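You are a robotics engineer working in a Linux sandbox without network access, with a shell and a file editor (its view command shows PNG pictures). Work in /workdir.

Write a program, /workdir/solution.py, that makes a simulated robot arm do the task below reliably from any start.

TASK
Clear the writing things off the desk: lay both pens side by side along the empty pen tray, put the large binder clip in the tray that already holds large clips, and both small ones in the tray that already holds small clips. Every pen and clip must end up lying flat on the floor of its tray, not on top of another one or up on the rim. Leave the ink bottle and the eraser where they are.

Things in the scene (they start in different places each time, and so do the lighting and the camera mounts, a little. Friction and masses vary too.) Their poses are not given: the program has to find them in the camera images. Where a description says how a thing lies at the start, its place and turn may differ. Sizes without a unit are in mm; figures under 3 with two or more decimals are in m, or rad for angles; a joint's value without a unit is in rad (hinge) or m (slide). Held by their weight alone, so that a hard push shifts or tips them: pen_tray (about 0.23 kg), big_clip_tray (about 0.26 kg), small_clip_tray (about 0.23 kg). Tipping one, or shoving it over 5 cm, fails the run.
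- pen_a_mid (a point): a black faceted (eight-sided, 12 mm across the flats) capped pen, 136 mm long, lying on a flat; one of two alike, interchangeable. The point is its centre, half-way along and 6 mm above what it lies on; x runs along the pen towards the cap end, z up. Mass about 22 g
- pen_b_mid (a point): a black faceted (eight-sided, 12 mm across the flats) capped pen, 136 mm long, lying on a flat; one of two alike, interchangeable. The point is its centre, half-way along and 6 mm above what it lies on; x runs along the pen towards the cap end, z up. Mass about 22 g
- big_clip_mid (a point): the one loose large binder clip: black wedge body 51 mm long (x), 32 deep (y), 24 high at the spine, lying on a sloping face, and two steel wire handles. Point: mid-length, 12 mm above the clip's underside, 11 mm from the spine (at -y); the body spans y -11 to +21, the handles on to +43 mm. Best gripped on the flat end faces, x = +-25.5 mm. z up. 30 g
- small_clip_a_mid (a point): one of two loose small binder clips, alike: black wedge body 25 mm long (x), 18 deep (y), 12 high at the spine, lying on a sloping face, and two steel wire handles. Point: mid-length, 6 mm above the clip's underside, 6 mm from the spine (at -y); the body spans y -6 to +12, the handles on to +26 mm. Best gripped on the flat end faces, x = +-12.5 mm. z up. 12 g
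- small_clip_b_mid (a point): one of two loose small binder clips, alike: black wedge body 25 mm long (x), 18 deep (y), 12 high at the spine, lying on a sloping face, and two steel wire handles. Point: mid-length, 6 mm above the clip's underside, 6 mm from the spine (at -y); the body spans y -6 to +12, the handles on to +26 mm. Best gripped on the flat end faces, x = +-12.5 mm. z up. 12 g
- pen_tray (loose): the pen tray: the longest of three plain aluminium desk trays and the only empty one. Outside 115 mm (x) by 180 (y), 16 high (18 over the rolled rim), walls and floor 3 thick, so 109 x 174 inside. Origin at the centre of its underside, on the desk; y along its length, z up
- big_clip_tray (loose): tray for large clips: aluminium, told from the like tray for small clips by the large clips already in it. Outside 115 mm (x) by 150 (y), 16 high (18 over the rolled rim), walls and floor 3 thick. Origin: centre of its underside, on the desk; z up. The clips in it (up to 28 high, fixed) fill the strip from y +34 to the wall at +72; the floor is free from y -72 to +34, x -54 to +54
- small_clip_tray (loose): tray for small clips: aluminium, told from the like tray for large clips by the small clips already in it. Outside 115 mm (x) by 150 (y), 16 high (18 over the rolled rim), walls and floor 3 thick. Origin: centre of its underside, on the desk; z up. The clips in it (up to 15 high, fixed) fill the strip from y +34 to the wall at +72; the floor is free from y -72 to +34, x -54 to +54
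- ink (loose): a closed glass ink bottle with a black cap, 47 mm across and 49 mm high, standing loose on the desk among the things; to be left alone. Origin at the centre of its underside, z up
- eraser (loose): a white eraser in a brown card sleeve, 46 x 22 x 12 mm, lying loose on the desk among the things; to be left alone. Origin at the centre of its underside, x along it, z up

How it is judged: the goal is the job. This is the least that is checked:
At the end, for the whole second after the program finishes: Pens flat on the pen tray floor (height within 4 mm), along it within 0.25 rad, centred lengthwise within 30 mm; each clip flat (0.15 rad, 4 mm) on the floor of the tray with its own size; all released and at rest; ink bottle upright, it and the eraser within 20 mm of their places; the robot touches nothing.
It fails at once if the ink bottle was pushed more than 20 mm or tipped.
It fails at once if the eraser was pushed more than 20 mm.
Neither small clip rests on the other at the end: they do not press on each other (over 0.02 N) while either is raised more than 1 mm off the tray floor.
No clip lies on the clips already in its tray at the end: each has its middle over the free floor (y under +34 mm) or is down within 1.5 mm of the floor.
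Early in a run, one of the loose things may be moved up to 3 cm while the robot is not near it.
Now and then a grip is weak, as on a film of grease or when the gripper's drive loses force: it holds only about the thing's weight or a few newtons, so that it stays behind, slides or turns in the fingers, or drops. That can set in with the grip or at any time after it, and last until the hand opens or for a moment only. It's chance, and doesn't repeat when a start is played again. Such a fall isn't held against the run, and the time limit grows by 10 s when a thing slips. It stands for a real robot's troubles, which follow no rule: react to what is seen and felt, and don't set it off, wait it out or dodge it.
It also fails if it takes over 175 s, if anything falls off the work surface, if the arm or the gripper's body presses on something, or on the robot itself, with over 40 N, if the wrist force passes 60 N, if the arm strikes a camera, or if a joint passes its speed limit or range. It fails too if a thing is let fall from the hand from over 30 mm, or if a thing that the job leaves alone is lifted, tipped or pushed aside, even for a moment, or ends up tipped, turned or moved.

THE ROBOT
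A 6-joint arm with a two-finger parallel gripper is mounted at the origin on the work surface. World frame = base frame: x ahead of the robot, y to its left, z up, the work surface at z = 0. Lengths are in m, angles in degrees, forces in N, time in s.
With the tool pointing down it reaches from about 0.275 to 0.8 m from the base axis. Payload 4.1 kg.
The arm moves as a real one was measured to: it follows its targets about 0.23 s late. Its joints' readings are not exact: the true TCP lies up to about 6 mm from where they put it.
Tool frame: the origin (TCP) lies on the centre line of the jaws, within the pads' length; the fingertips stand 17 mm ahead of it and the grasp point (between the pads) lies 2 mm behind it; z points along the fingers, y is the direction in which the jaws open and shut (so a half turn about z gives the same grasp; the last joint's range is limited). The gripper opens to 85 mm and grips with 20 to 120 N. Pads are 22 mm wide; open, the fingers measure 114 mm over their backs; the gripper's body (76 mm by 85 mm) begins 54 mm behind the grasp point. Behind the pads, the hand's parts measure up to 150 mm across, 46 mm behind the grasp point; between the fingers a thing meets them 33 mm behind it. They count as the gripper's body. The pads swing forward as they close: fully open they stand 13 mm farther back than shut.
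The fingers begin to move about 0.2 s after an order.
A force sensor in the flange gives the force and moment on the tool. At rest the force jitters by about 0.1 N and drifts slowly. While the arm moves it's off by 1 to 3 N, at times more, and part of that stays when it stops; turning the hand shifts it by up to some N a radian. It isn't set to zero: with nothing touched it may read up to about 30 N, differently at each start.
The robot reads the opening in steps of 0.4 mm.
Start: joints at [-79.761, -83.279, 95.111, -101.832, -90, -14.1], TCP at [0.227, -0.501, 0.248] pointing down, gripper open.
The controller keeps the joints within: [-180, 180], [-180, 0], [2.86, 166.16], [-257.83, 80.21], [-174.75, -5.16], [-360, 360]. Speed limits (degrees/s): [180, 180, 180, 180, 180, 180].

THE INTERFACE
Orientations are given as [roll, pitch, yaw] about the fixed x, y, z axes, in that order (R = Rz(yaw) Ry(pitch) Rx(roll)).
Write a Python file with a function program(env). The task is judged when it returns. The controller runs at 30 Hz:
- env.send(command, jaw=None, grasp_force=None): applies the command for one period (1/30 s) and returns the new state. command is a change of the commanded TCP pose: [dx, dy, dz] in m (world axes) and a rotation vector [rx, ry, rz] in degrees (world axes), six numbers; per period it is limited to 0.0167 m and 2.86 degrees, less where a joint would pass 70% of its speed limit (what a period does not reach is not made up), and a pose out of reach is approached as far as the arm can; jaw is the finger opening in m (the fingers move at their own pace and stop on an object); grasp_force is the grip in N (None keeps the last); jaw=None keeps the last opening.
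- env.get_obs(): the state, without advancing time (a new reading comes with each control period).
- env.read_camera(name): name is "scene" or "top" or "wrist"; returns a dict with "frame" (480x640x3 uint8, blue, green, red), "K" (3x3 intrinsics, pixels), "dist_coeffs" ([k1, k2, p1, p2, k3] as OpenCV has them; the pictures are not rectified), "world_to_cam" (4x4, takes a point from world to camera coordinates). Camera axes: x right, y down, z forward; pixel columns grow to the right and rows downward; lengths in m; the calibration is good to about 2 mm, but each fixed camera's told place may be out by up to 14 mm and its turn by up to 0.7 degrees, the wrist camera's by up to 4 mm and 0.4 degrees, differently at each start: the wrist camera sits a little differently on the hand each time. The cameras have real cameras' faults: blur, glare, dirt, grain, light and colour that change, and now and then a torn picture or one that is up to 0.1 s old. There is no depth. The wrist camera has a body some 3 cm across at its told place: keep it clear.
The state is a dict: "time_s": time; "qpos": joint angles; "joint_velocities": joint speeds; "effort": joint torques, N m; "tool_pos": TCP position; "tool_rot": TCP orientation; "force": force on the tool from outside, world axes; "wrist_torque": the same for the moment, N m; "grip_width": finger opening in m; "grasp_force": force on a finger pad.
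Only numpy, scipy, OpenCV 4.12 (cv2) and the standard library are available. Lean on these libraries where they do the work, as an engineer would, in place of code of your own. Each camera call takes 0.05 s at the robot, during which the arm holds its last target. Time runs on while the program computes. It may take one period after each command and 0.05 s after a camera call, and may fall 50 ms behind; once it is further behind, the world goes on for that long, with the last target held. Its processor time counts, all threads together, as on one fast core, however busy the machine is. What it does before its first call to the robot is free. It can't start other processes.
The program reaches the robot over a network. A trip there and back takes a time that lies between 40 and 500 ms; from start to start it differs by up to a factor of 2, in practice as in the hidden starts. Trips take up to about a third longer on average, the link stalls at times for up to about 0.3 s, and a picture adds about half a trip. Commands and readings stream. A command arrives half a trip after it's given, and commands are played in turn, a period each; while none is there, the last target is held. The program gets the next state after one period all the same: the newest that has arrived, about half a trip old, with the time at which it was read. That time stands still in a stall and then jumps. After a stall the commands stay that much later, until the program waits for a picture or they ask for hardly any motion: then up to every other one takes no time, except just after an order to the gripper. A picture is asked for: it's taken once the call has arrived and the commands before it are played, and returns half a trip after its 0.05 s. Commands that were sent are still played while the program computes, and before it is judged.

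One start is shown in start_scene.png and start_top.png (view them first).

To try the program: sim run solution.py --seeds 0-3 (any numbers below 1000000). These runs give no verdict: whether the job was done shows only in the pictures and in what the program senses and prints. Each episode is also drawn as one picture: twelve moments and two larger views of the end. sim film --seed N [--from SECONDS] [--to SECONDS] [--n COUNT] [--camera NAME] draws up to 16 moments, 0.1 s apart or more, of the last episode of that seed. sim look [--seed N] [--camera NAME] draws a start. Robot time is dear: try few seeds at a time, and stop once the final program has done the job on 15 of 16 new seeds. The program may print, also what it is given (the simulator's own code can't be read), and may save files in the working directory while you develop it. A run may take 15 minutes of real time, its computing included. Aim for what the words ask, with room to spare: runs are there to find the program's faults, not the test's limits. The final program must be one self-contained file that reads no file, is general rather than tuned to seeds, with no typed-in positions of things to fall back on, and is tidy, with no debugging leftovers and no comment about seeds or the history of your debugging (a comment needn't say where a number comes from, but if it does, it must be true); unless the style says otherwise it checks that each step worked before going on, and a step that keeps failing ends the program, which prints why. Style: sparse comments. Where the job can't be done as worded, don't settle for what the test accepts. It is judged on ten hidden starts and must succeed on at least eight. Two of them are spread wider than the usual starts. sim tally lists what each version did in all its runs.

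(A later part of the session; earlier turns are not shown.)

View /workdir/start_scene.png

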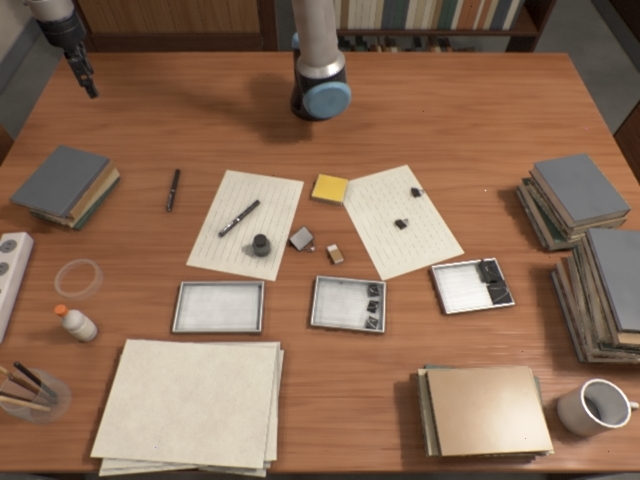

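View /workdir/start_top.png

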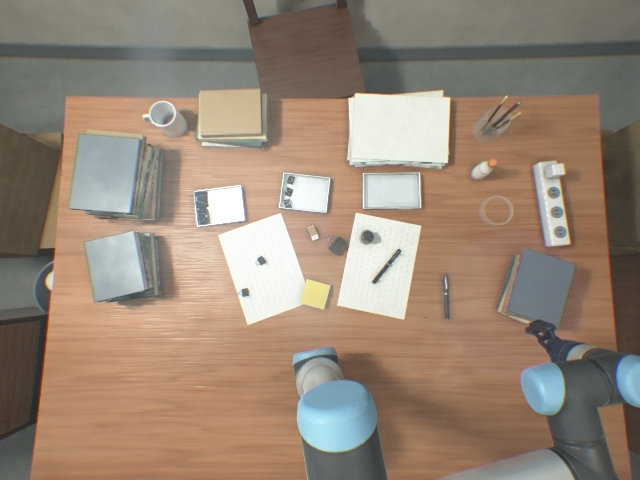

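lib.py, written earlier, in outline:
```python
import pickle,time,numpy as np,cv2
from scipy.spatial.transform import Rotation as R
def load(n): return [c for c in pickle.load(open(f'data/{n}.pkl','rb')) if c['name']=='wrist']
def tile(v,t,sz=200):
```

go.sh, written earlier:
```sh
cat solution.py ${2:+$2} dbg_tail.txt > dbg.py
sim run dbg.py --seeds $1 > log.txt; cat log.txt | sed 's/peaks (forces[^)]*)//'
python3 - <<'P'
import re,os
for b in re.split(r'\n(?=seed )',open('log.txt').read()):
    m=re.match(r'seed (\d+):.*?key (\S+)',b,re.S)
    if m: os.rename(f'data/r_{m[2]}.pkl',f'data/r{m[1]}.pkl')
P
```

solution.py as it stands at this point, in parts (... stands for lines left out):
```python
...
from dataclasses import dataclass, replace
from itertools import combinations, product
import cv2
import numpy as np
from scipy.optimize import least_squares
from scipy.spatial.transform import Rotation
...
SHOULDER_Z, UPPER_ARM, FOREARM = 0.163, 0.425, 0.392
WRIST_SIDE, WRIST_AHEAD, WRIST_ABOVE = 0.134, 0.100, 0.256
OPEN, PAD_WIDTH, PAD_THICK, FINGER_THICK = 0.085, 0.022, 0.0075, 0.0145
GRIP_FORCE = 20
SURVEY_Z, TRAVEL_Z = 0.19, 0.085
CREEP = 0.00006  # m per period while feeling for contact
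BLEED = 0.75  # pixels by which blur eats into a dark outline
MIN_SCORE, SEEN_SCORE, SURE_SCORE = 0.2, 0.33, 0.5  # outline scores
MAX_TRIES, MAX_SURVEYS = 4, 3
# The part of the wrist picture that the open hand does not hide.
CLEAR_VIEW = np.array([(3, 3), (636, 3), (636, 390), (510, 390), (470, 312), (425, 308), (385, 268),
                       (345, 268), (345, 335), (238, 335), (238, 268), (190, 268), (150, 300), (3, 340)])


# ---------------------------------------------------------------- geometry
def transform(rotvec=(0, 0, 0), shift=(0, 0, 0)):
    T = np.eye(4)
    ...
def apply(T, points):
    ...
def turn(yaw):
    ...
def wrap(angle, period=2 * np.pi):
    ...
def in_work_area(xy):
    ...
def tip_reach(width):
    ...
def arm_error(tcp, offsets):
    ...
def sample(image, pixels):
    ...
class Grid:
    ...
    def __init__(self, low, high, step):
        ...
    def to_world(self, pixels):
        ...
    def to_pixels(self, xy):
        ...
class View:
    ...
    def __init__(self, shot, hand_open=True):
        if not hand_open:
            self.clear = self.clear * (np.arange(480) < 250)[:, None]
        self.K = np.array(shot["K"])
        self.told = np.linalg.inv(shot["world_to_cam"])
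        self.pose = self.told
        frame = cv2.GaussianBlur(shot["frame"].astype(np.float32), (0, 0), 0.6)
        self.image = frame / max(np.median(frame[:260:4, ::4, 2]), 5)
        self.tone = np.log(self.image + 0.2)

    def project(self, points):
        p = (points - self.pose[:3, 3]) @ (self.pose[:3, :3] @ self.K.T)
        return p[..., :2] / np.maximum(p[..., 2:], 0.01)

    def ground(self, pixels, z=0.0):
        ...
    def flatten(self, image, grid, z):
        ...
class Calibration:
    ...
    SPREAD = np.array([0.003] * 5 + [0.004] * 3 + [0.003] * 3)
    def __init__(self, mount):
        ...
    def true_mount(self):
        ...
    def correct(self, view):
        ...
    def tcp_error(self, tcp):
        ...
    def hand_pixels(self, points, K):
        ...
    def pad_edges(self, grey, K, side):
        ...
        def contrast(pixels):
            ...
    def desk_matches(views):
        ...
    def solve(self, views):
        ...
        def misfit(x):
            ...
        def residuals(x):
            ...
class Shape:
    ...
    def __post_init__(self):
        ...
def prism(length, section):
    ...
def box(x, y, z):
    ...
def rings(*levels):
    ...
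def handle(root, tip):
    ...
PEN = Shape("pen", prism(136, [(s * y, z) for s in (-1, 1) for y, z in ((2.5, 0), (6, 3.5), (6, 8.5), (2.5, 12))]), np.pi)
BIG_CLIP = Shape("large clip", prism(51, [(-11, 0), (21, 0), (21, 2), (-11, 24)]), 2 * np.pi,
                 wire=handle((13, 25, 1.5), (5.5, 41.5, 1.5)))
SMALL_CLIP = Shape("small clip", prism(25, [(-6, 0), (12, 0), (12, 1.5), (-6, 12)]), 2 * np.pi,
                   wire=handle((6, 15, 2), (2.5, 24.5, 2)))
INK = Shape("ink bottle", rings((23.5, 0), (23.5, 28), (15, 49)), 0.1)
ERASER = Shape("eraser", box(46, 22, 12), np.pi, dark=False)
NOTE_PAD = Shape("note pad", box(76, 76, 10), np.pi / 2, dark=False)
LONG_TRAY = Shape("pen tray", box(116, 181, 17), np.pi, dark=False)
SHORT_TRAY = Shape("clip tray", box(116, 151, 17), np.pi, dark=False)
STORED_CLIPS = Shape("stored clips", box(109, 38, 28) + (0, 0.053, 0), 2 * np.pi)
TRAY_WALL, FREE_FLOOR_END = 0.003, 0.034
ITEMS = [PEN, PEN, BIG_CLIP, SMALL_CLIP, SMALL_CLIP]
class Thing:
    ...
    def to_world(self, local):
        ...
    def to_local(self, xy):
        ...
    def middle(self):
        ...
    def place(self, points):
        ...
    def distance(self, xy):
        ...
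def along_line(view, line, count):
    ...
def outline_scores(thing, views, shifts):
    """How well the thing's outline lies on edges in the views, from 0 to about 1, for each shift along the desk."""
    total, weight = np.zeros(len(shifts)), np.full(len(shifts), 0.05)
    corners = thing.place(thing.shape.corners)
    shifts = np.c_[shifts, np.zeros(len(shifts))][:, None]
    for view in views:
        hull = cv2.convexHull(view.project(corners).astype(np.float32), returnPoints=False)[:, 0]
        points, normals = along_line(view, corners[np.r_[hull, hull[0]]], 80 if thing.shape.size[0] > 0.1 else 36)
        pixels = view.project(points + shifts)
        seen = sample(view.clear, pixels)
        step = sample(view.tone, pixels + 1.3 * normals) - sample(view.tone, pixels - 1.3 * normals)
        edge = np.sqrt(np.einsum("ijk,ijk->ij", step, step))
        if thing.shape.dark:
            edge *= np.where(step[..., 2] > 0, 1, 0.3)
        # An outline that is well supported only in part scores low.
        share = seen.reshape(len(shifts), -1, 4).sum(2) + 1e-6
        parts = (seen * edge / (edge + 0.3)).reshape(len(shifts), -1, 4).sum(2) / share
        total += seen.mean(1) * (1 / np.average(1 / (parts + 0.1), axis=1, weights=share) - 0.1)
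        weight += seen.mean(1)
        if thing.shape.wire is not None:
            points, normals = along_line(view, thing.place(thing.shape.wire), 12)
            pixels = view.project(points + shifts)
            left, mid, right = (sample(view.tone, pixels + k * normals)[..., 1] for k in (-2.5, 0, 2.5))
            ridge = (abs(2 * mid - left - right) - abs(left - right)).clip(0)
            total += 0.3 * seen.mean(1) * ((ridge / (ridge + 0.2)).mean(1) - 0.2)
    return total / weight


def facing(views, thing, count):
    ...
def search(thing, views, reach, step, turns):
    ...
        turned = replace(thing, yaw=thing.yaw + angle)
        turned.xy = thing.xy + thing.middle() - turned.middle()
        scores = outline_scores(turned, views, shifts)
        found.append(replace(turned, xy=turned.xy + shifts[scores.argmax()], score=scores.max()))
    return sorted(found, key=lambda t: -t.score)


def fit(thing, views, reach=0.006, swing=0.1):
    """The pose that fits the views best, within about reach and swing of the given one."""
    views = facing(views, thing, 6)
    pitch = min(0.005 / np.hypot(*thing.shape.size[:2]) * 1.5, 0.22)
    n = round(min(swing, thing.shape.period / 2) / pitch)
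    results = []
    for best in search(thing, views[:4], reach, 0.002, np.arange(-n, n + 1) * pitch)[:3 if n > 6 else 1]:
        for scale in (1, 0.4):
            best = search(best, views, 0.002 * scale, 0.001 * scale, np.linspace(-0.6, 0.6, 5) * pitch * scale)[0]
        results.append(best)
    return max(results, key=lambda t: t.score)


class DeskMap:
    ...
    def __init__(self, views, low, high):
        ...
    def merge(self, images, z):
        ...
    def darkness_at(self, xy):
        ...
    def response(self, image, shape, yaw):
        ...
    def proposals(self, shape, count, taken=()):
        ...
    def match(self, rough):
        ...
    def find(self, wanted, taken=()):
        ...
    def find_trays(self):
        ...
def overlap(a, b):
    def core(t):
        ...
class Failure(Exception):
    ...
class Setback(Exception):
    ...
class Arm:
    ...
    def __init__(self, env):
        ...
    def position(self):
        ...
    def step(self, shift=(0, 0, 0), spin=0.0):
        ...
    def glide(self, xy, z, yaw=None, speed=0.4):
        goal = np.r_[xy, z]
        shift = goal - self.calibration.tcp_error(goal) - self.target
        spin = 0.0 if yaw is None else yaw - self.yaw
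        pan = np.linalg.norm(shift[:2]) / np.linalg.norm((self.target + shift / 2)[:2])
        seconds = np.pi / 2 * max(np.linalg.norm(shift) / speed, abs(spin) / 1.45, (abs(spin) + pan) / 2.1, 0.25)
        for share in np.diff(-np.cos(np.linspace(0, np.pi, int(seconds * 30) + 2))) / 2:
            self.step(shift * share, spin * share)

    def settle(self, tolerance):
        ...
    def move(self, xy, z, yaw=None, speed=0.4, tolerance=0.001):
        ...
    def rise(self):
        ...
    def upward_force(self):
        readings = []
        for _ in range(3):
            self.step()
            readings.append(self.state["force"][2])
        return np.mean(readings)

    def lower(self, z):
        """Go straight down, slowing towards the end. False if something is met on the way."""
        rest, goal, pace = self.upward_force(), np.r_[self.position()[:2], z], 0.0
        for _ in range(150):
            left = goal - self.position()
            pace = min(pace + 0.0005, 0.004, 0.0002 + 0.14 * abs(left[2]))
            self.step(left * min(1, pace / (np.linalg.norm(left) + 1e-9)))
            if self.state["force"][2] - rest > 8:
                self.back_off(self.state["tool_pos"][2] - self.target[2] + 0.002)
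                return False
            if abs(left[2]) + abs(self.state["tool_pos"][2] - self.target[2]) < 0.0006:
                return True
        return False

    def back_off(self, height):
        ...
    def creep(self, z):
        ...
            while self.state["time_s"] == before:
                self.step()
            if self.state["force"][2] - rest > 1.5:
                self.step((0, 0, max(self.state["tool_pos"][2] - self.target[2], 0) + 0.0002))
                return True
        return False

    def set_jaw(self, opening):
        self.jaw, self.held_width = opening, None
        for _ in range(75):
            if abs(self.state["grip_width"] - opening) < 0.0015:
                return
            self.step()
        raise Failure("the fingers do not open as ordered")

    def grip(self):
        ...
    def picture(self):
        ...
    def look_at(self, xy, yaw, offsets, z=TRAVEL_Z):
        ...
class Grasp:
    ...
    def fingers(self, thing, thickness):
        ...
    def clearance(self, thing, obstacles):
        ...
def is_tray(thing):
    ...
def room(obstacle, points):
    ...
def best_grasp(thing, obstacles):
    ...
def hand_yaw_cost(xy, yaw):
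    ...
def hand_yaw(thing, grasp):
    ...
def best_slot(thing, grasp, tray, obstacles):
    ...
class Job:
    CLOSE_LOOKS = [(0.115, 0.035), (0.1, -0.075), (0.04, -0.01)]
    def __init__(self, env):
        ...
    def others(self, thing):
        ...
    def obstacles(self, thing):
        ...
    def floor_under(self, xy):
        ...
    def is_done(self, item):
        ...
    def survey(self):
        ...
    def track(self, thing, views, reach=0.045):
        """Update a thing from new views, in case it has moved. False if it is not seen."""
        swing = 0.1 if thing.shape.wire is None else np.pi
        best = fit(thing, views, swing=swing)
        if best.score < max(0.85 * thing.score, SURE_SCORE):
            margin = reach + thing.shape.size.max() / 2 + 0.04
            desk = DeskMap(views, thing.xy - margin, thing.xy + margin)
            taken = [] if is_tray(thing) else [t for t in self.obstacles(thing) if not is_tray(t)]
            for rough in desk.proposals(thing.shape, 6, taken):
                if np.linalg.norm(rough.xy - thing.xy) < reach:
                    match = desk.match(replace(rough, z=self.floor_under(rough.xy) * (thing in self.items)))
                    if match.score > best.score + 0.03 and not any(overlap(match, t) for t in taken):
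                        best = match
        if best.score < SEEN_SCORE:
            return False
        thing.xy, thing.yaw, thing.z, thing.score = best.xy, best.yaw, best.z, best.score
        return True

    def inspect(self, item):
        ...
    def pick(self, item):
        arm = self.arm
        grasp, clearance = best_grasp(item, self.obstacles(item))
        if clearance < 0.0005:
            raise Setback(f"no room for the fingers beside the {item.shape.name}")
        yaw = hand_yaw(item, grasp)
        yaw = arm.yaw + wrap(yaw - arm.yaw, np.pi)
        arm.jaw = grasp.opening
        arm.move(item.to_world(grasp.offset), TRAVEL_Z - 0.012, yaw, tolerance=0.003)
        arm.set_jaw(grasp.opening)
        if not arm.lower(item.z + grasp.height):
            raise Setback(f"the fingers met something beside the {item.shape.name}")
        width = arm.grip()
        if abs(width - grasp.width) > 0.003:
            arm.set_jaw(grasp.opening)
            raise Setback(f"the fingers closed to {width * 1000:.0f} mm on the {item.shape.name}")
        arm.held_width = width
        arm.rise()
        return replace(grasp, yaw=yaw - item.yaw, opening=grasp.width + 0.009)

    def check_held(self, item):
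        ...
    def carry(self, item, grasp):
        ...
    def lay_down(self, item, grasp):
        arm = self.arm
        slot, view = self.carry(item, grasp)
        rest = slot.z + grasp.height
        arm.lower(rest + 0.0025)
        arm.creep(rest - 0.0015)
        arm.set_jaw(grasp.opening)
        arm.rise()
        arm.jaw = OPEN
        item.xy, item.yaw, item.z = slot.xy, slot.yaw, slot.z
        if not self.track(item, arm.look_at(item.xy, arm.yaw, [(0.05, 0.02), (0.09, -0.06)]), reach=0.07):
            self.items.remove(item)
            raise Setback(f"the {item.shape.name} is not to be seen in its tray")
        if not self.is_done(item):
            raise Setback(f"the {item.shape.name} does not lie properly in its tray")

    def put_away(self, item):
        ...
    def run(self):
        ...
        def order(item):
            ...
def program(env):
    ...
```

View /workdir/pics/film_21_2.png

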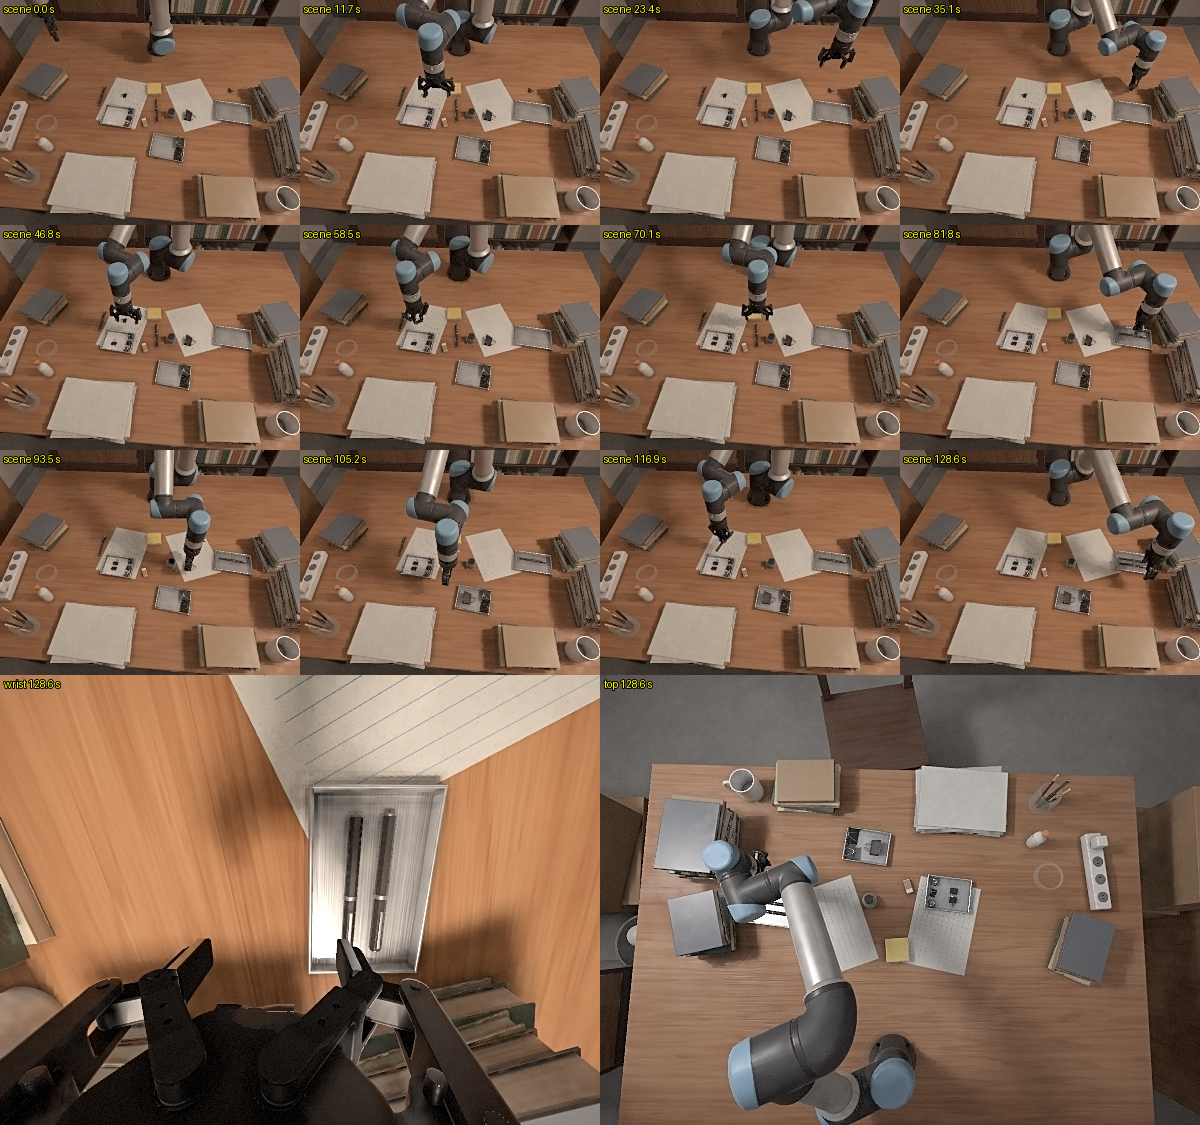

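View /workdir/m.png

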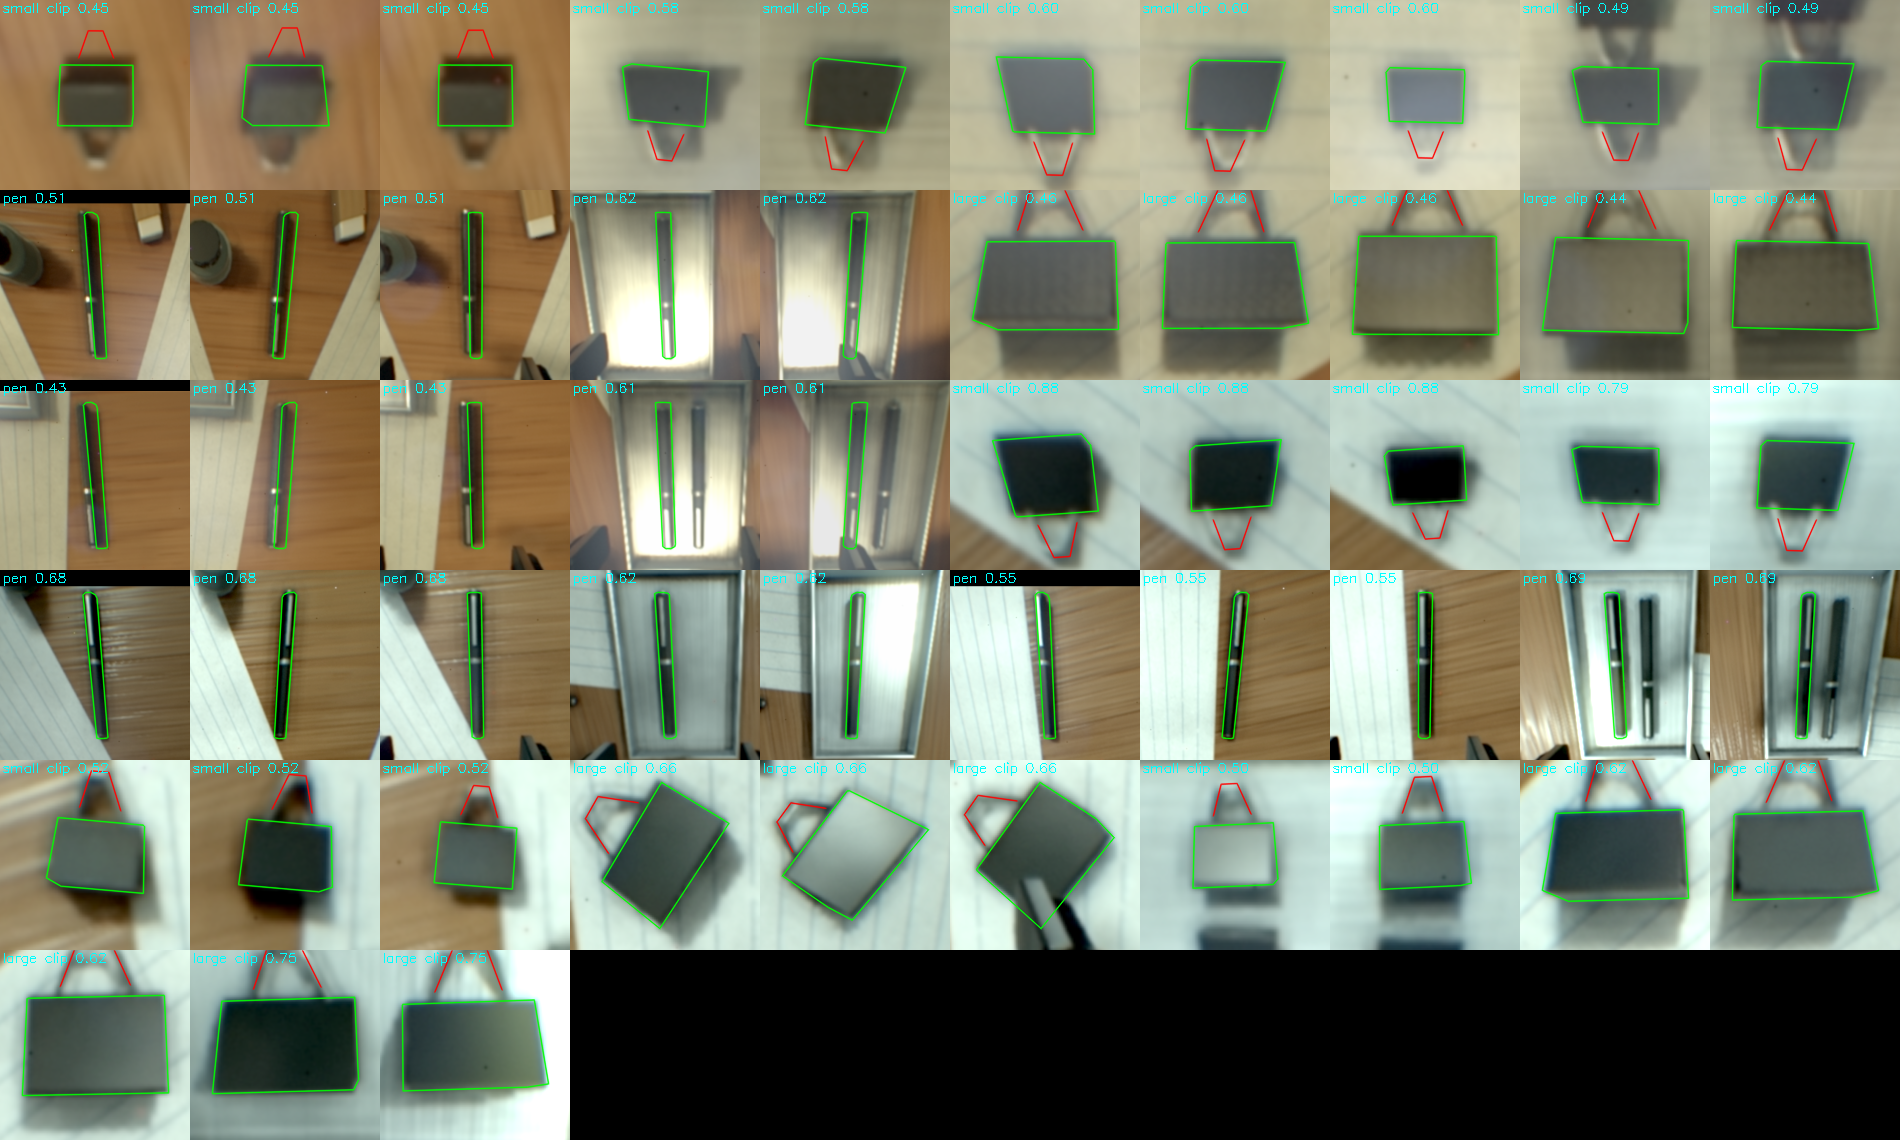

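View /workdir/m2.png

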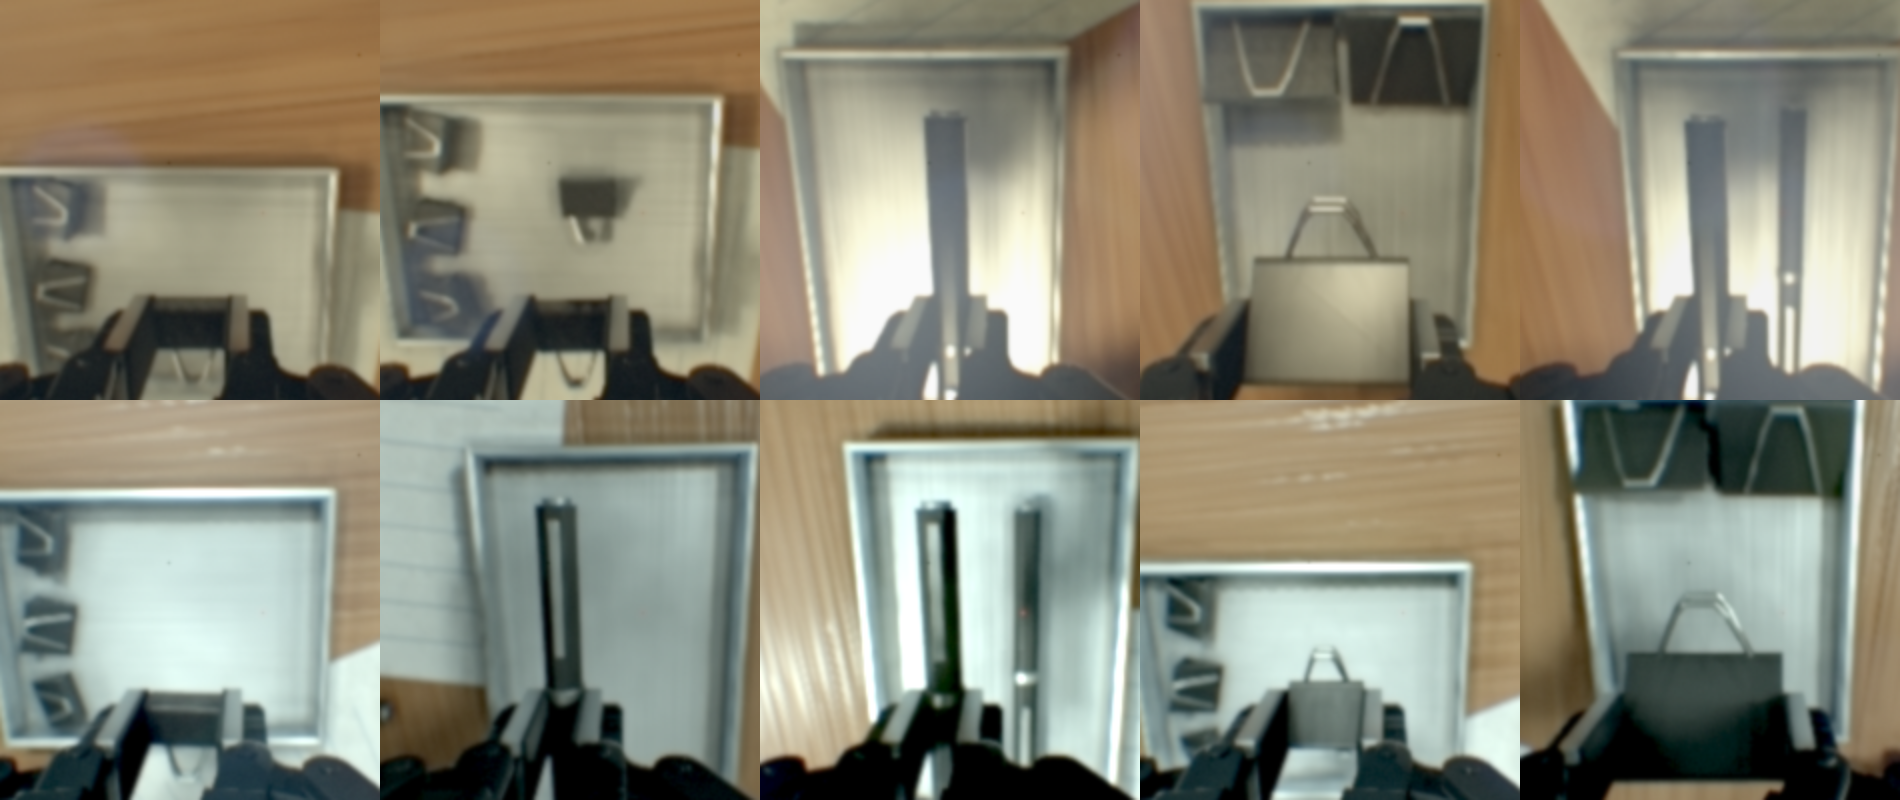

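```bash
cd /workdir; cat > ed.py <<'E'
s=open('solution.py').read()
def rep(a,b):
    global s
    assert s.count(a)==1,(s.count(a),a)
    s=s.replace(a,b);open('solution.py','w').write(s)
def between(a,b,new):
    i=s.index(a);rep(s[i:s.index(b,i)],new)
E
python3 - <<'E'
from ed import *
rep('''        self.tone = np.log(self.image + 0.2)
''','''        self.tone = np.log(self.image + 0.2)
        # Hue counts for more than brightness in outlines, because a shadow changes only the latter.
        mean = np.full((3, 3), 1 / 3)
        hue = cv2.GaussianBlur(self.image, (0, 0), 0.6)
        hue = (hue - cv2.transform(hue, mean)) / (cv2.transform(hue, mean) + 0.1)
        self.vivid = cv2.transform(self.tone, mean) + HUE_WEIGHT * hue
''')
rep("step = sample(view.tone, pixels + 1.3 * normals) - sample(view.tone,","step = sample(view.vivid, pixels + 1.3 * normals) - sample(view.vivid,")
rep("MAX_TRIES, MAX_S","HUE_WEIGHT = 2\nMAX_TRIES, MAX_S")
rep("edge / (edge + 0.3)","edge / (edge + SAT)");rep("HUE_WEIGHT = 2\n","HUE_WEIGHT = 2\nSAT = 0.3\n")
E
cat > b2.py <<'E'
from lib import *
import solution as S
for hw,sat in ((1,.3),(2,.4),(3,.5),(4,.6)):
    S.HUE_WEIGHT=hw;S.SAT=sat;print(hw,sat)
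    for n in (2,7):
        o=[]
        for e in replay(n):
            if e[0]=='track' and e[2].shape in S.ITEMS and len(e[1])==3:
                t=e[2];f=S.fit(t,e[1],.008,.1 if t.shape is S.PEN else 3.2);o.append('%s %s %d %.2f'%(t.shape.name[:3],np.round(t.to_local(f.middle())*1e3-t.to_local(t.middle())*1e3,1),np.degrees(S.wrap(f.yaw-t.yaw)),f.score))
        print('  ',' | '.join(o))
E
python3 b2.py
```

```text
1 0.3
   sma [-0. -0.] 0 0.45 | sma [0. 0.] 0 0.60 | pen [0. 0.] 0 0.51 | lar [-0.4 -0. ] 0 0.46 | pen [0. 0.] 0 0.43
   sma [0. 0.] 0 0.88 | pen [ 0.  -0.4] 0 0.69 | pen [0.4 0. ] 0 0.57 | sma [-0.  -0.4] 1 0.53 | lar [ 0.2 -0.2] 1 0.66 | lar [0. 0.] 0 0.62
2 0.4
   sma [-0.3 -5.5] 178 0.46 | sma [0. 0.] 0 0.54 | pen [1.4 5.6] 1 0.47 | lar [-0. -0.] 0 0.40 | pen [-0.   8.2] 0 0.43
   sma [0. 0.] 0 0.83 | pen [-0.4 -0.4] 0 0.67 | pen [-1. -1.] 1 0.58 | sma [ 0.4 -0.6] 1 0.55 | lar [-0. -0.] 0 0.61 | lar [0. 0.] 0 0.57
3 0.5
   sma [-0.4 -5.6] 178 0.47 | sma [0. 0.] 0 0.51 | pen [1.6 6. ] 0 0.50 | lar [-0.4  0.4] -1 0.37 | pen [0.2 8. ] 0 0.45
   sma [0. 0.] 0 0.80 | pen [-1.4 -0.4] 0 0.66 | pen [ 0. -1.] 1 0.59 | sma [ 0.4 -0.4] 1 0.57 | lar [ 0.4 -0. ] 0 0.58 | lar [0. 0.] 0 0.52
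4 0.6
   sma [-0.4 -5.6] 178 0.46 | sma [0. 0.] 0 0.48 | pen [1.6 5.6] 0 0.51 | lar [-0. -0.] 0 0.34 | pen [0.2 9. ] -1 0.46
   sma [0. 0.] 0 0.76 | pen [-1.8 -0.6] 0 0.65 | pen [ 0. -1.] 1 0.59 | sma [ 0.4 -0.4] 3 0.56 | lar [ 0.4 -0. ] 0 0.55 | lar [ 0.  -0.8] 0 0.50
```

```bash
cd /workdir; python3 - <<'E'
from ed import *
rep("HUE_WEIGHT = 2\nSAT = 0.3\n","HUE_WEIGHT = 2.5\n");rep("edge + SAT","edge + 0.35")
rep("best = fit(thing, views, swing=swing)","best = fit(thing, views, 0.008, swing)")
rep("reach=0.006, swing=0.1","reach, swing")
between("        seconds = np.pi / 2","            self.step(shift * share",'''        cruise = 30 * max(np.linalg.norm(shift) / speed, abs(spin) / 1.45, (abs(spin) + pan) / 2.1, 0.15)
        pace = np.convolve(np.ones(int(np.ceil(cruise))), np.hanning(10)[1:-1])
        for share in pace / pace.sum():
''')
between("    def lower(self, z)","    def set_jaw",'''    def lower(self, z, rest):
        """Go straight down, slowing towards the end. False if the force rises above its resting value."""
        goal, pace = np.r_[self.position()[:2], z], 0.0
        for _ in range(150):
            left = goal - self.position()
            pace = min(pace + 0.0005, 0.004, 0.0002 + 0.14 * abs(left[2]))
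            self.step(left * min(1, pace / (np.linalg.norm(left) + 1e-9)))
            if self.state["force"][2] - rest > 8:
                self.back_off(0.002)
                self.settle(0.0005)
                return False
            if abs(left[2]) + abs(self.state["tool_pos"][2] - self.target[2]) < 0.0006:
                return True
        return False

    def back_off(self, height):
        self.step((0, 0, np.clip(self.state["tool_pos"][2] - self.target[2], 0, 0.014) + height))

    def creep(self, z):
        """Go down very slowly until the held thing bears on a surface, expected with the TCP at z.

        A thing that touches early has slid or turned in the fingers, and is pressed back gently.
        """
        rest, force = self.upward_force(), 0.0
        while self.position()[2] > z - 0.0015:
            before, above = self.state["time_s"], self.position()[2] - z
            self.step((0, 0, -CREEP * (4 if above > 0.004 and force < 8 else 1)))
            while self.state["time_s"] == before:
                self.step()
            force = self.state["force"][2] - rest
            if force > (2 if above < 0.0008 else 16):
                self.back_off(0.0002)
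                return

''')
rep("arm.lower(item.z + grasp.height)","arm.lower(item.z + grasp.height)")
rep('''    def lower(self, z, rest):
        """Go straight down, slowing towards the end. False if the force rises above its resting value."""
        goal, pace = ''','''    def lower(self, z):
        """Go straight down, slowing towards the end. False if something is met on the way."""
        rest, goal, pace = self.upward_force(), ''')
rep("arm.lower(rest + 0.0025)\n        arm.creep(rest - 0.0015)","arm.lower(rest + 0.002)\n        arm.creep(rest)")
E
sed -i "s/'creep',r,'from %.1f to %.1f above limit'/'creep %.1f to %.1f'/" dbg_tail.txt
time bash go.sh 5,6,8,10,11,20,21,22
```

```text
seed 5: ran (156.12 s, 4.08 s of it while the program computed)
  : {'wrist_N': 5.72, 'joint_speed': 0.65}
  printed:
    key -0.00210
      25.6 survey pen tray [ 647.8 -293.4] 176 s0.81; clip tray [670.9 222.2] -8 s0.79; clip tray [665.1  -6.9] -4 s0.81; pen [484.9 180.4] 131 s0.75; pen [ 449.6 -373.4] 29 s0.72; large clip [ 433.8 -247.1] 137 s0.72; small clip [537.5 -26.9] -130 s0.88; small clip [433.3 302.2] -21 s0.76; ink bottle [553.4  55. ] 1 s0.64; note pad [335.8  20.5] 69 s0.56; eraser [542.1 -91.5] 165 s0.55
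        30.9 track True small clip [433.  302.7] -21 s0.78 moved 0.6 mm 0 deg
        30.9 track True pen [484.1 181.8] 131 s0.79 moved 1.6 mm 0 deg
        34.9 pick w 24.1 open 41 clear 46.9 [0. 0.]
        41.3 creep 2.0 to 0.4
        45.3 track True small clip [678.9 -27.6] -102 s0.81 moved 0.8 mm -8 deg
    45 s: a small clip lies in its tray
        50.1 track True small clip [537.2 -25.7] -126 s0.83 moved 1.3 mm 4 deg
        54.0 pick w 17.0 open 41 clear 21.9 [0. 0.]
        60.2 track True small clip [536.8 -25.7] -124 s0.91 moved 3.0 mm 2 deg
    60 s: the small clip slipped out of the fingers
        65.3 track True pen [484.5 180. ] 131 s0.78 moved 1.9 mm -0 deg
        69.2 pick w 0.8 open 28 clear 93.7 [0. 0.]
        75.5 track True pen [484.3 179.8] 131 s0.81 moved 2.9 mm -0 deg
    75 s: the pen slipped out of the fingers
        81.5 track True large clip [ 432.7 -246.5] 134 s0.85 moved 1.2 mm -3 deg
        85.3 pick w 50.6 open 67 clear 69.6 [0. 0.]
        92.2 creep 2.0 to 0.6
        96.2 track True large clip [671.4 219.6] 174 s0.82 moved 1.5 mm 1 deg
    96 s: a large clip lies in its tray
        102.0 track True pen [ 449.8 -373.7] 29 s0.67 moved 0.4 mm 0 deg
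        105.7 pick w 11.1 open 28 clear 1000.0 [0. 0.]
        111.7 creep 2.0 to 0.3
        115.5 track True pen [ 633.1 -294.5] 86 s0.70 moved 2.0 mm 0 deg
    115 s: a pen lies in its tray
        121.4 track True small clip [537.3 -26. ] -124 s0.81 moved 0.6 mm 0 deg
        125.3 pick w 24.1 open 41 clear 21.7 [0. 0.]
        130.9 creep 2.0 to 0.4
        135.1 track True small clip [629.8 -24.1] -103 s0.83 moved 1.1 mm -9 deg
    135 s: a small clip lies in its tray
        140.1 track True pen [484.5 179.5] 131 s0.78 moved 0.4 mm 0 deg
        143.9 pick w 11.1 open 28 clear 93.5 [0. 0.]
        150.6 creep 2.0 to 0.4
        154.6 track True pen [ 663.1 -294.8] 86 s0.74 moved 0.6 mm 0 deg
    154 s: a pen lies in its tray
    Done: both pens and all three clips lie in their trays.
seed 6: ran (132.43 s, 4.89 s of it while the program computed)
  : {'wrist_N': 6.03, 'joint_speed': 0.59}
  printed:
    key -0.02871
      24.4 survey pen tray [ 488.  -248.7] -2 s0.39; clip tray [599.4 369.8] -3 s0.64; clip tray [655.6  10.6] 6 s0.72; pen [448.8 325.9] 36 s0.66; pen [ 384.9 -335.8] 95 s0.58; large clip [531.5 -91.2] -86 s0.71; small clip [504.8 165.1] 4 s0.72; small clip [471.1 -72.4] 111 s0.63; ink bottle [ 627.  -130.6] 1 s0.61; note pad [351.4  57.8] 36 s0.46; eraser [518.2  94.2] 34 s0.64
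        29.1 track True pen [448.2 326.1] 35 s0.57 moved 0.7 mm -0 deg
        32.7 pick w 11.1 open 28 clear 64.3 [0. 0.]
        39.5 track True pen tray [ 472.2 -254.1] 178 s0.55 moved 16.6 mm 179 deg
        44.4 creep 2.0 to 0.5
        48.2 track True pen [ 457.2 -253.9] 87 s0.55 moved 0.4 mm -0 deg
    48 s: a pen lies in its tray
        54.4 track True pen [ 384.  -337.9] 94 s0.51 moved 2.2 mm -0 deg
        58.4 pick w 11.1 open 28 clear 8.5 [-24.   0.]
        63.7 creep 2.0 to 0.3
        67.7 track True pen [ 486. -250.] 88 s0.58 moved 2.0 mm 0 deg
    67 s: a pen lies in its tray
        73.1 track True large clip [532.7 -91.5] -82 s0.66 moved 1.3 mm 4 deg
        73.1 track True pen [ 486.7 -248.9] 88 s0.59 moved 1.3 mm 0 deg
        73.3 track True small clip [471.2 -72.8] 110 s0.43 moved 0.5 mm -2 deg
        77.0 pick w 50.6 open 67 clear 20.4 [0. 0.]
        83.1 creep 2.0 to 0.6
        87.0 track True large clip [598.  335.1] -6 s0.68 moved 0.6 mm -4 deg
    87 s: a large clip lies in its tray
        93.2 track True small clip [504.2 165. ] 1 s0.60 moved 0.6 mm -3 deg
        97.1 pick w 24.1 open 41 clear 38.3 [0. 0.]
        103.3 creep 2.0 to 0.5
        107.5 track True small clip [643.3  -9.8] 98 s0.47 moved 0.4 mm 2 deg
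    107 s: a small clip lies in its tray
        112.5 track True small clip [470.8 -72.2] 112 s0.52 moved 0.7 mm 2 deg
        112.5 track True pen tray [ 474.9 -251.3] 176 s0.50 moved 4.0 mm -2 deg
        116.3 pick w 24.1 open 41 clear 51.1 [0. 0.]
        127.0 creep 2.0 to 0.4
        130.9 track True small clip [690.6  -4.4] 96 s0.47 moved 0.0 mm 0 deg
    131 s: a small clip lies in its tray
    Done: both pens and all three clips lie in their trays.
seed 8: ran (125.38 s, 3.88 s of it while the program computed)
  : {'wrist_N': 6.14, 'joint_speed': 0.66}
  printed:
    key -0.03873
      25.6 survey pen tray [573.6 381.4] 5 s0.68; clip tray [ 510.6 -369.6] -2 s0.74; clip tray [680.4 103.7] -4 s0.75; pen [527.9 183.5] 165 s0.67; pen [379.6 340.8] 178 s0.67; large clip [ 379.6 -351.6] 125 s0.68; small clip [ 395.8 -230.3] -147 s0.72; small clip [565.2  49.9] 120 s0.67; ink bottle [ 559. -118.] -3 s0.46; note pad [305.1  61.5] 23 s0.51; eraser [547.4 150.9] 42 s0.29
        30.4 track True pen [378.6 340.8] 179 s0.60 moved 1.0 mm 0 deg
        34.3 pick w 11.1 open 28 clear 125.3 [0. 0.]
        40.5 creep 2.0 to 0.2
        44.6 track True pen [588.1 383.1] 95 s0.66 moved 0.6 mm 0 deg
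    44 s: a pen lies in its tray
        50.0 track True pen [527.4 184. ] 166 s0.68 moved 0.7 mm 1 deg
        50.3 track False eraser [547.4 150.9] 42 s0.29 moved 0.0 mm 0 deg
        54.0 pick w 11.1 open 28 clear 12.1 [8. 0.]
        60.1 creep 2.0 to 0.3
        64.2 track True pen [558.5 382. ] 95 s0.69 moved 2.0 mm -0 deg
    64 s: a pen lies in its tray
        70.2 track True small clip [566.   49.7] 128 s0.67 moved 0.8 mm 8 deg
        70.3 track False eraser [547.4 150.9] 42 s0.29 moved 0.0 mm 0 deg
        74.2 pick w 24.1 open 41 clear 20.4 [0. 0.]
        79.8 creep 2.0 to 0.4
        83.8 track True small clip [664.3  86.1] 82 s0.66 moved 0.2 mm -4 deg
    83 s: a small clip lies in its tray
        89.3 track True small clip [ 395.  -230.3] -146 s0.74 moved 0.8 mm 1 deg
        93.2 pick w 24.1 open 41 clear 65.5 [0. 0.]
        99.8 creep 2.0 to 0.2
        103.8 track True small clip [694.1  83.9] -100 s0.76 moved 0.5 mm -5 deg
    103 s: a small clip lies in its tray
        109.8 track True large clip [ 378.8 -351.2] 125 s0.60 moved 0.9 mm 0 deg
        113.6 pick w 50.6 open 67 clear 35.9 [0. 0.]
        119.8 creep 2.0 to 0.4
        123.9 track True large clip [ 511.  -374.4] 178 s0.65 moved 1.2 mm 0 deg
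    123 s: a large clip lies in its tray
    Done: both pens and all three clips lie in their trays.
seed 10: ran (122.24 s, 4.53 s of it while the program computed)
  : {'wrist_N': 7.72, 'joint_speed': 0.57}
  printed:
    key -0.02829
      25.0 survey pen tray [ 471.3 -386.6] 174 s0.77; clip tray [562.5  64.9] 6 s0.68; clip tray [517.7 351.8] -3 s0.68; pen [ 353.2 -344.8] 104 s0.70; pen [457.9  -2.6] 108 s0.67; large clip [407.5 213.6] -78 s0.89; small clip [405.1 335.1] 23 s0.72; small clip [ 423.2 -154.7] 23 s0.58; ink bottle [678.6  68.4] 5 s0.61; note pad [331.   -3.8] 77 s0.53; eraser [ 522.6 -113.8] -3 s0.50
        30.0 track True small clip [404.2 334.4] 16 s0.66 moved 1.2 mm -7 deg
        33.9 pick w 24.1 open 41 clear 17.0 [0. 0.]
        39.6 creep 2.0 to 0.4
        43.4 track True small clip [501.7 333.2] 87 s0.71 moved 0.0 mm 0 deg
    43 s: a small clip lies in its tray
        48.6 track True large clip [407.2 214.5] -77 s0.78 moved 0.9 mm 1 deg
        52.4 pick w 50.6 open 67 clear 50.3 [0. 0.]
        58.1 creep 2.0 to 0.6
        62.2 track True large clip [566.3  30.8] 4 s0.59 moved 0.2 mm -2 deg
    62 s: a large clip lies in its tray
        68.5 track True pen [456.2  -2.7] 108 s0.69 moved 1.6 mm -0 deg
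        68.6 track True large clip [565.9  29.8] 6 s0.66 moved 1.1 mm 2 deg
        72.4 pick w 11.1 open 28 clear 23.1 [0. 0.]
        78.8 creep 2.0 to 0.3
        82.7 track True pen [ 456.2 -386. ] 84 s0.67 moved 1.0 mm 0 deg
    82 s: a pen lies in its tray
        87.6 track True pen [ 351.7 -344.6] 105 s0.64 moved 1.5 mm 1 deg
        91.4 pick w 11.1 open 28 clear 34.2 [0. 0.]
        96.8 creep 2.0 to 0.3
        100.9 track True pen [ 486.1 -388.5] 84 s0.68 moved 0.4 mm 0 deg
    101 s: a pen lies in its tray
        106.1 track True small clip [ 422.  -154.6] 23 s0.60 moved 1.2 mm 0 deg
        110.1 pick w 24.1 open 41 clear 54.1 [0. 0.]
        116.9 creep 2.0 to 0.3
        120.8 track True small clip [550.  330.5] 89 s0.69 moved 0.5 mm 2 deg
    120 s: a small clip lies in its tray
    Done: both pens and all three clips lie in their trays.
seed 11: ran (149.08 s, 4.32 s of it while the program computed)
  : {'wrist_N': 7.64, 'joint_speed': 0.6}
  printed:
    key 0.00820
      26.4 survey pen tray [493.8 315.7] 172 s0.61; clip tray [ 556.9 -225.2] -7 s0.64; clip tray [701.6  81. ] 0 s0.76; pen [424.4 -59.2] 138 s0.69; pen [ 353.5 -420.6] 85 s0.68; large clip [427.1 170.9] -96 s0.87; small clip [517.8  89.2] -130 s0.78; small clip [ 360.  -257.3] 24 s0.65; ink bottle [529.6 -64.4] 4 s0.58; note pad [316.3  45.2] 73 s0.50; eraser [501.7  29.4] 150 s0.69
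        31.9 track True large clip [428.4 170.5] -97 s0.73 moved 1.4 mm -1 deg
        35.9 pick w 50.2 open 67 clear 14.1 [0. 0.]
        42.5 creep 2.0 to 0.7
        46.8 track True large clip [ 553.1 -260.9] -7 s0.75 moved 1.6 mm 0 deg
    46 s: a large clip lies in its tray
        53.3 track True small clip [ 359.5 -258.4] 21 s0.72 moved 1.3 mm -4 deg
        57.4 pick w 24.1 open 41 clear 75.3 [0. 0.]
        64.3 creep 2.0 to 0.4
        68.7 track True small clip [686.9  62.4] 92 s0.48 moved 0.5 mm 2 deg
    68 s: a small clip lies in its tray
        73.9 track True small clip [517.1  89. ] -130 s0.77 moved 0.7 mm 0 deg
        77.9 pick w 24.1 open 41 clear 18.2 [0. 0.]
        84.0 creep 2.0 to 0.4
        88.3 track True small clip [717.  62.] -85 s0.77 moved 0.6 mm 5 deg
    88 s: a small clip lies in its tray
        93.8 track True pen [423.5 -59.3] 138 s0.65 moved 0.8 mm 0 deg
        97.7 pick w 6.7 open 28 clear 57.4 [0. 0.]
        104.3 track True pen [423.5 -59.5] 138 s0.67 moved 2.4 mm 0 deg
    104 s: the pen slipped out of the fingers
        110.6 track True pen [ 348.1 -418.2] 89 s0.61 moved 6.0 mm 4 deg
        114.4 pick w 11.1 open 28 clear 1000.0 [0. 0.]
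        122.2 creep 2.0 to 0.3
        126.6 track True pen [479.1 319.3] 82 s0.67 moved 1.4 mm 0 deg
    126 s: a pen lies in its tray
        132.7 track True pen [423.5 -59.5] 138 s0.65 moved 0.0 mm 0 deg
        136.6 pick w 11.1 open 28 clear 57.6 [0. 0.]
        143.2 creep 2.0 to 0.3
        147.5 track True pen [508.9 315.5] 82 s0.61 moved 2.0 mm 0 deg
    147 s: a pen lies in its tray
    Done: both pens and all three clips lie in their trays.
seed 20: ran (122.77 s, 3.63 s of it while the program computed)
  : {'wrist_N': 6.21, 'joint_speed': 0.59}
  printed:
    key -0.03397
      24.5 survey pen tray [633.6 305.4] 1 s0.81; clip tray [ 632.2 -297.9] 9 s0.77; clip tray [643.8 -39.8] -4 s0.75; pen [ 356.4 -269.6] 96 s0.77; pen [488.8 229.7] 145 s0.73; large clip [452.5 357.8] 33 s0.72; small clip [ 509.6 -284.7] -8 s0.84; small clip [466.9 -24.8] 103 s0.75; ink bottle [537.6  62. ] -5 s0.72; note pad [281.2  55. ] 5 s0.56; eraser [ 521.  -143.6] -166 s0.54
        29.2 track True large clip [451.4 357.4] 35 s0.85 moved 1.3 mm 2 deg
        33.0 pick w 50.6 open 67 clear 52.1 [0. 0.]
        40.4 creep 2.0 to 0.7
        44.3 track True large clip [ 638.6 -332.6] 4 s0.81 moved 1.4 mm -4 deg
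    44 s: a large clip lies in its tray
        50.5 track True small clip [ 508.8 -283.6] -6 s0.76 moved 1.3 mm 2 deg
        54.4 pick w 24.1 open 41 clear 25.3 [0. 0.]
        60.2 creep 2.0 to 0.5
        64.0 track True small clip [656.8 -59.9] -98 s0.85 moved 0.5 mm -4 deg
    64 s: a small clip lies in its tray
        69.1 track True small clip [463.4 -25.8] 99 s0.50 moved 3.6 mm -4 deg
        72.9 pick w 24.1 open 41 clear 62.6 [0. 0.]
        78.4 creep 2.0 to 0.4
        82.6 track True small clip [630.2 -57.8] 88 s0.59 moved 2.4 mm 2 deg
    82 s: a small clip lies in its tray
        87.5 track True pen [488.6 229.8] 145 s0.74 moved 0.2 mm 0 deg
        91.3 pick w 11.1 open 28 clear 61.7 [0. 0.]
        96.8 creep 2.0 to 0.4
        100.6 track True pen [648.2 308.3] 90 s0.72 moved 2.8 mm -0 deg
    100 s: a pen lies in its tray
        106.6 track True pen [ 356.1 -271.1] 96 s0.71 moved 1.5 mm 0 deg
        110.3 pick w 11.1 open 28 clear 1000.0 [0. 0.]
        117.3 creep 2.0 to 0.6
        121.3 track True pen [618.6 305.8] 90 s0.73 moved 0.6 mm -0 deg
    121 s: a pen lies in its tray
    Done: both pens and all three clips lie in their trays.
seed 21: ran (117.23 s, 3.56 s of it while the program computed)
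  : {'wrist_N': 5.88, 'joint_speed': 0.61}
  printed:
    key -0.00277
      23.8 survey pen tray [ 631.5 -311.3] 173 s0.81; clip tray [638.3 179. ] -6 s0.76; clip tray [672.9 -45. ] 3 s0.78; pen [421.4  90.4] 20 s0.78; pen [ 488.8 -259.4] 36 s0.79; large clip [515.6 259.6] -154 s0.87; small clip [409.  256.9] 28 s0.82; small clip [ 274.9 -341.1] -82 s0.74; ink bottle [496.  45.] 4 s0.66; note pad [367.2 -11.6] -2 s0.57; eraser [ 517.5 -102.3] 15 s0.60
        28.7 track True small clip [408.7 256. ] 28 s0.87 moved 0.8 mm 0 deg
        28.8 track True large clip [515.1 258.4] -156 s0.75 moved 1.3 mm -2 deg
        32.5 pick w 24.1 open 41 clear 42.8 [0. 0.]
        38.6 creep 2.0 to 0.5
        42.4 track True small clip [658.3 -65.4] 95 s0.87 moved 1.1 mm 2 deg
    42 s: a small clip lies in its tray
        47.2 track True pen [420.1  90. ] 20 s0.79 moved 1.4 mm 0 deg
        51.0 pick w 11.1 open 28 clear 36.4 [0. 0.]
        57.4 creep 2.0 to 0.4
        61.2 track True pen [ 617.1 -308.6] 83 s0.72 moved 1.1 mm 0 deg
    61 s: a pen lies in its tray
        66.0 track True pen [ 487.4 -259.9] 36 s0.77 moved 1.5 mm 0 deg
        69.7 pick w 11.1 open 28 clear 63.4 [0. 0.]
        75.0 creep 2.0 to 0.5
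        78.8 track True pen [ 646.5 -312.2] 83 s0.72 moved 1.0 mm 0 deg
    78 s: a pen lies in its tray
        83.8 track True small clip [ 275.  -340.8] -84 s0.65 moved 0.3 mm -2 deg
        87.4 pick w 24.1 open 41 clear 1000.0 [0. 0.]
        94.0 creep 2.0 to 0.5
        97.8 track True small clip [688.2 -63.6] -89 s0.61 moved 0.7 mm -2 deg
    97 s: a small clip lies in its tray
        103.0 track True large clip [514.8 258.9] -155 s0.76 moved 0.6 mm 1 deg
        106.7 pick w 50.6 open 67 clear 27.1 [0. 0.]
        111.9 creep 2.0 to 0.5
        115.7 track True large clip [637.3 175. ] 174 s0.84 moved 0.7 mm 0 deg
    115 s: a large clip lies in its tray
    Done: both pens and all three clips lie in their trays.
seed 22: ran (126.79 s, 4.34 s of it while the program computed)
  : {'wrist_N': 6.8, 'joint_speed': 0.56}
  printed:
    key 0.00858
      25.9 survey pen tray [ 578.6 -308. ] 3 s0.75; clip tray [528.  252.2] 6 s0.66; clip tray [618.9  37.9] -8 s0.80; pen [ 502.5 -102.4] 175 s0.77; pen [ 399.4 -214.5] 55 s0.70; large clip [ 435.8 -402.5] -135 s0.88; small clip [501.8 114. ] 60 s0.83; small clip [317.3 339.4] -66 s0.81; ink bottle [ 623.6 -154.6] 5 s0.68; note pad [292.9  55.4] 9 s0.58; eraser [496.9 -54.6] 169 s0.70
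        31.0 track True small clip [317.9 339.7] -62 s0.67 moved 0.6 mm 4 deg
        34.9 pick w 24.1 open 41 clear 1000.0 [0. 0.]
        41.5 creep 2.0 to 0.4
        45.5 track True small clip [630.2  15.8] -98 s0.54 moved 1.5 mm 0 deg
    45 s: a small clip lies in its tray
        50.9 track True small clip [501.2 113.4] 57 s0.82 moved 0.8 mm -2 deg
        54.8 pick w 24.1 open 41 clear 24.5 [0. 0.]
        60.3 creep 2.0 to 0.4
        64.3 track True small clip [601.6  20.4] 88 s0.82 moved 0.7 mm 6 deg
    64 s: a small clip lies in its tray
        69.4 track True pen [ 502.5 -102.4] 175 s0.75 moved 0.0 mm 0 deg
        69.4 track True pen [ 399.4 -214.5] 55 s0.79 moved 0.0 mm 0 deg
        73.5 pick w 11.1 open 28 clear 11.9 [0. 0.]
        79.5 creep 2.0 to 0.4
        83.6 track True pen [ 593.6 -308.7] 93 s0.70 moved 1.4 mm 0 deg
    83 s: a pen lies in its tray
        89.6 track True pen [ 397.9 -215.9] 55 s0.78 moved 2.0 mm 0 deg
        93.4 pick w 11.1 open 28 clear 139.0 [0. 0.]
        99.2 creep 2.0 to 0.3
        103.3 track True pen [ 563.6 -308.5] 93 s0.68 moved 0.2 mm 0 deg
    103 s: a pen lies in its tray
        109.3 track True large clip [ 435.3 -402.8] -133 s0.81 moved 0.6 mm 2 deg
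        113.2 pick w 50.2 open 67 clear 47.3 [0. 0.]
        121.1 creep 2.0 to -1.5
        125.3 track True large clip [527.2 248.4] -174 s0.82 moved 0.8 mm 0 deg
    125 s: a large clip lies in its tray
    Done: both pens and all three clips lie in their trays.
seed 5 drawn, picture: /workdir/pics/film_29_5.png
seed 6 drawn, picture: /workdir/pics/film_29_6.png
seed 8 drawn, picture: /workdir/pics/film_29_8.png
seed 10 drawn, picture: /workdir/pics/film_29_10.png
seed 11 drawn, picture: /workdir/pics/film_29_11.png
seed 20 drawn, picture: /workdir/pics/film_29_20.png
seed 21 drawn, picture: /workdir/pics/film_29_21.png
seed 22 drawn, picture: /workdir/pics/film_29_22.png
8 run

real	6m58.236s
user	0m0.075s
sys	0m0.028s
```

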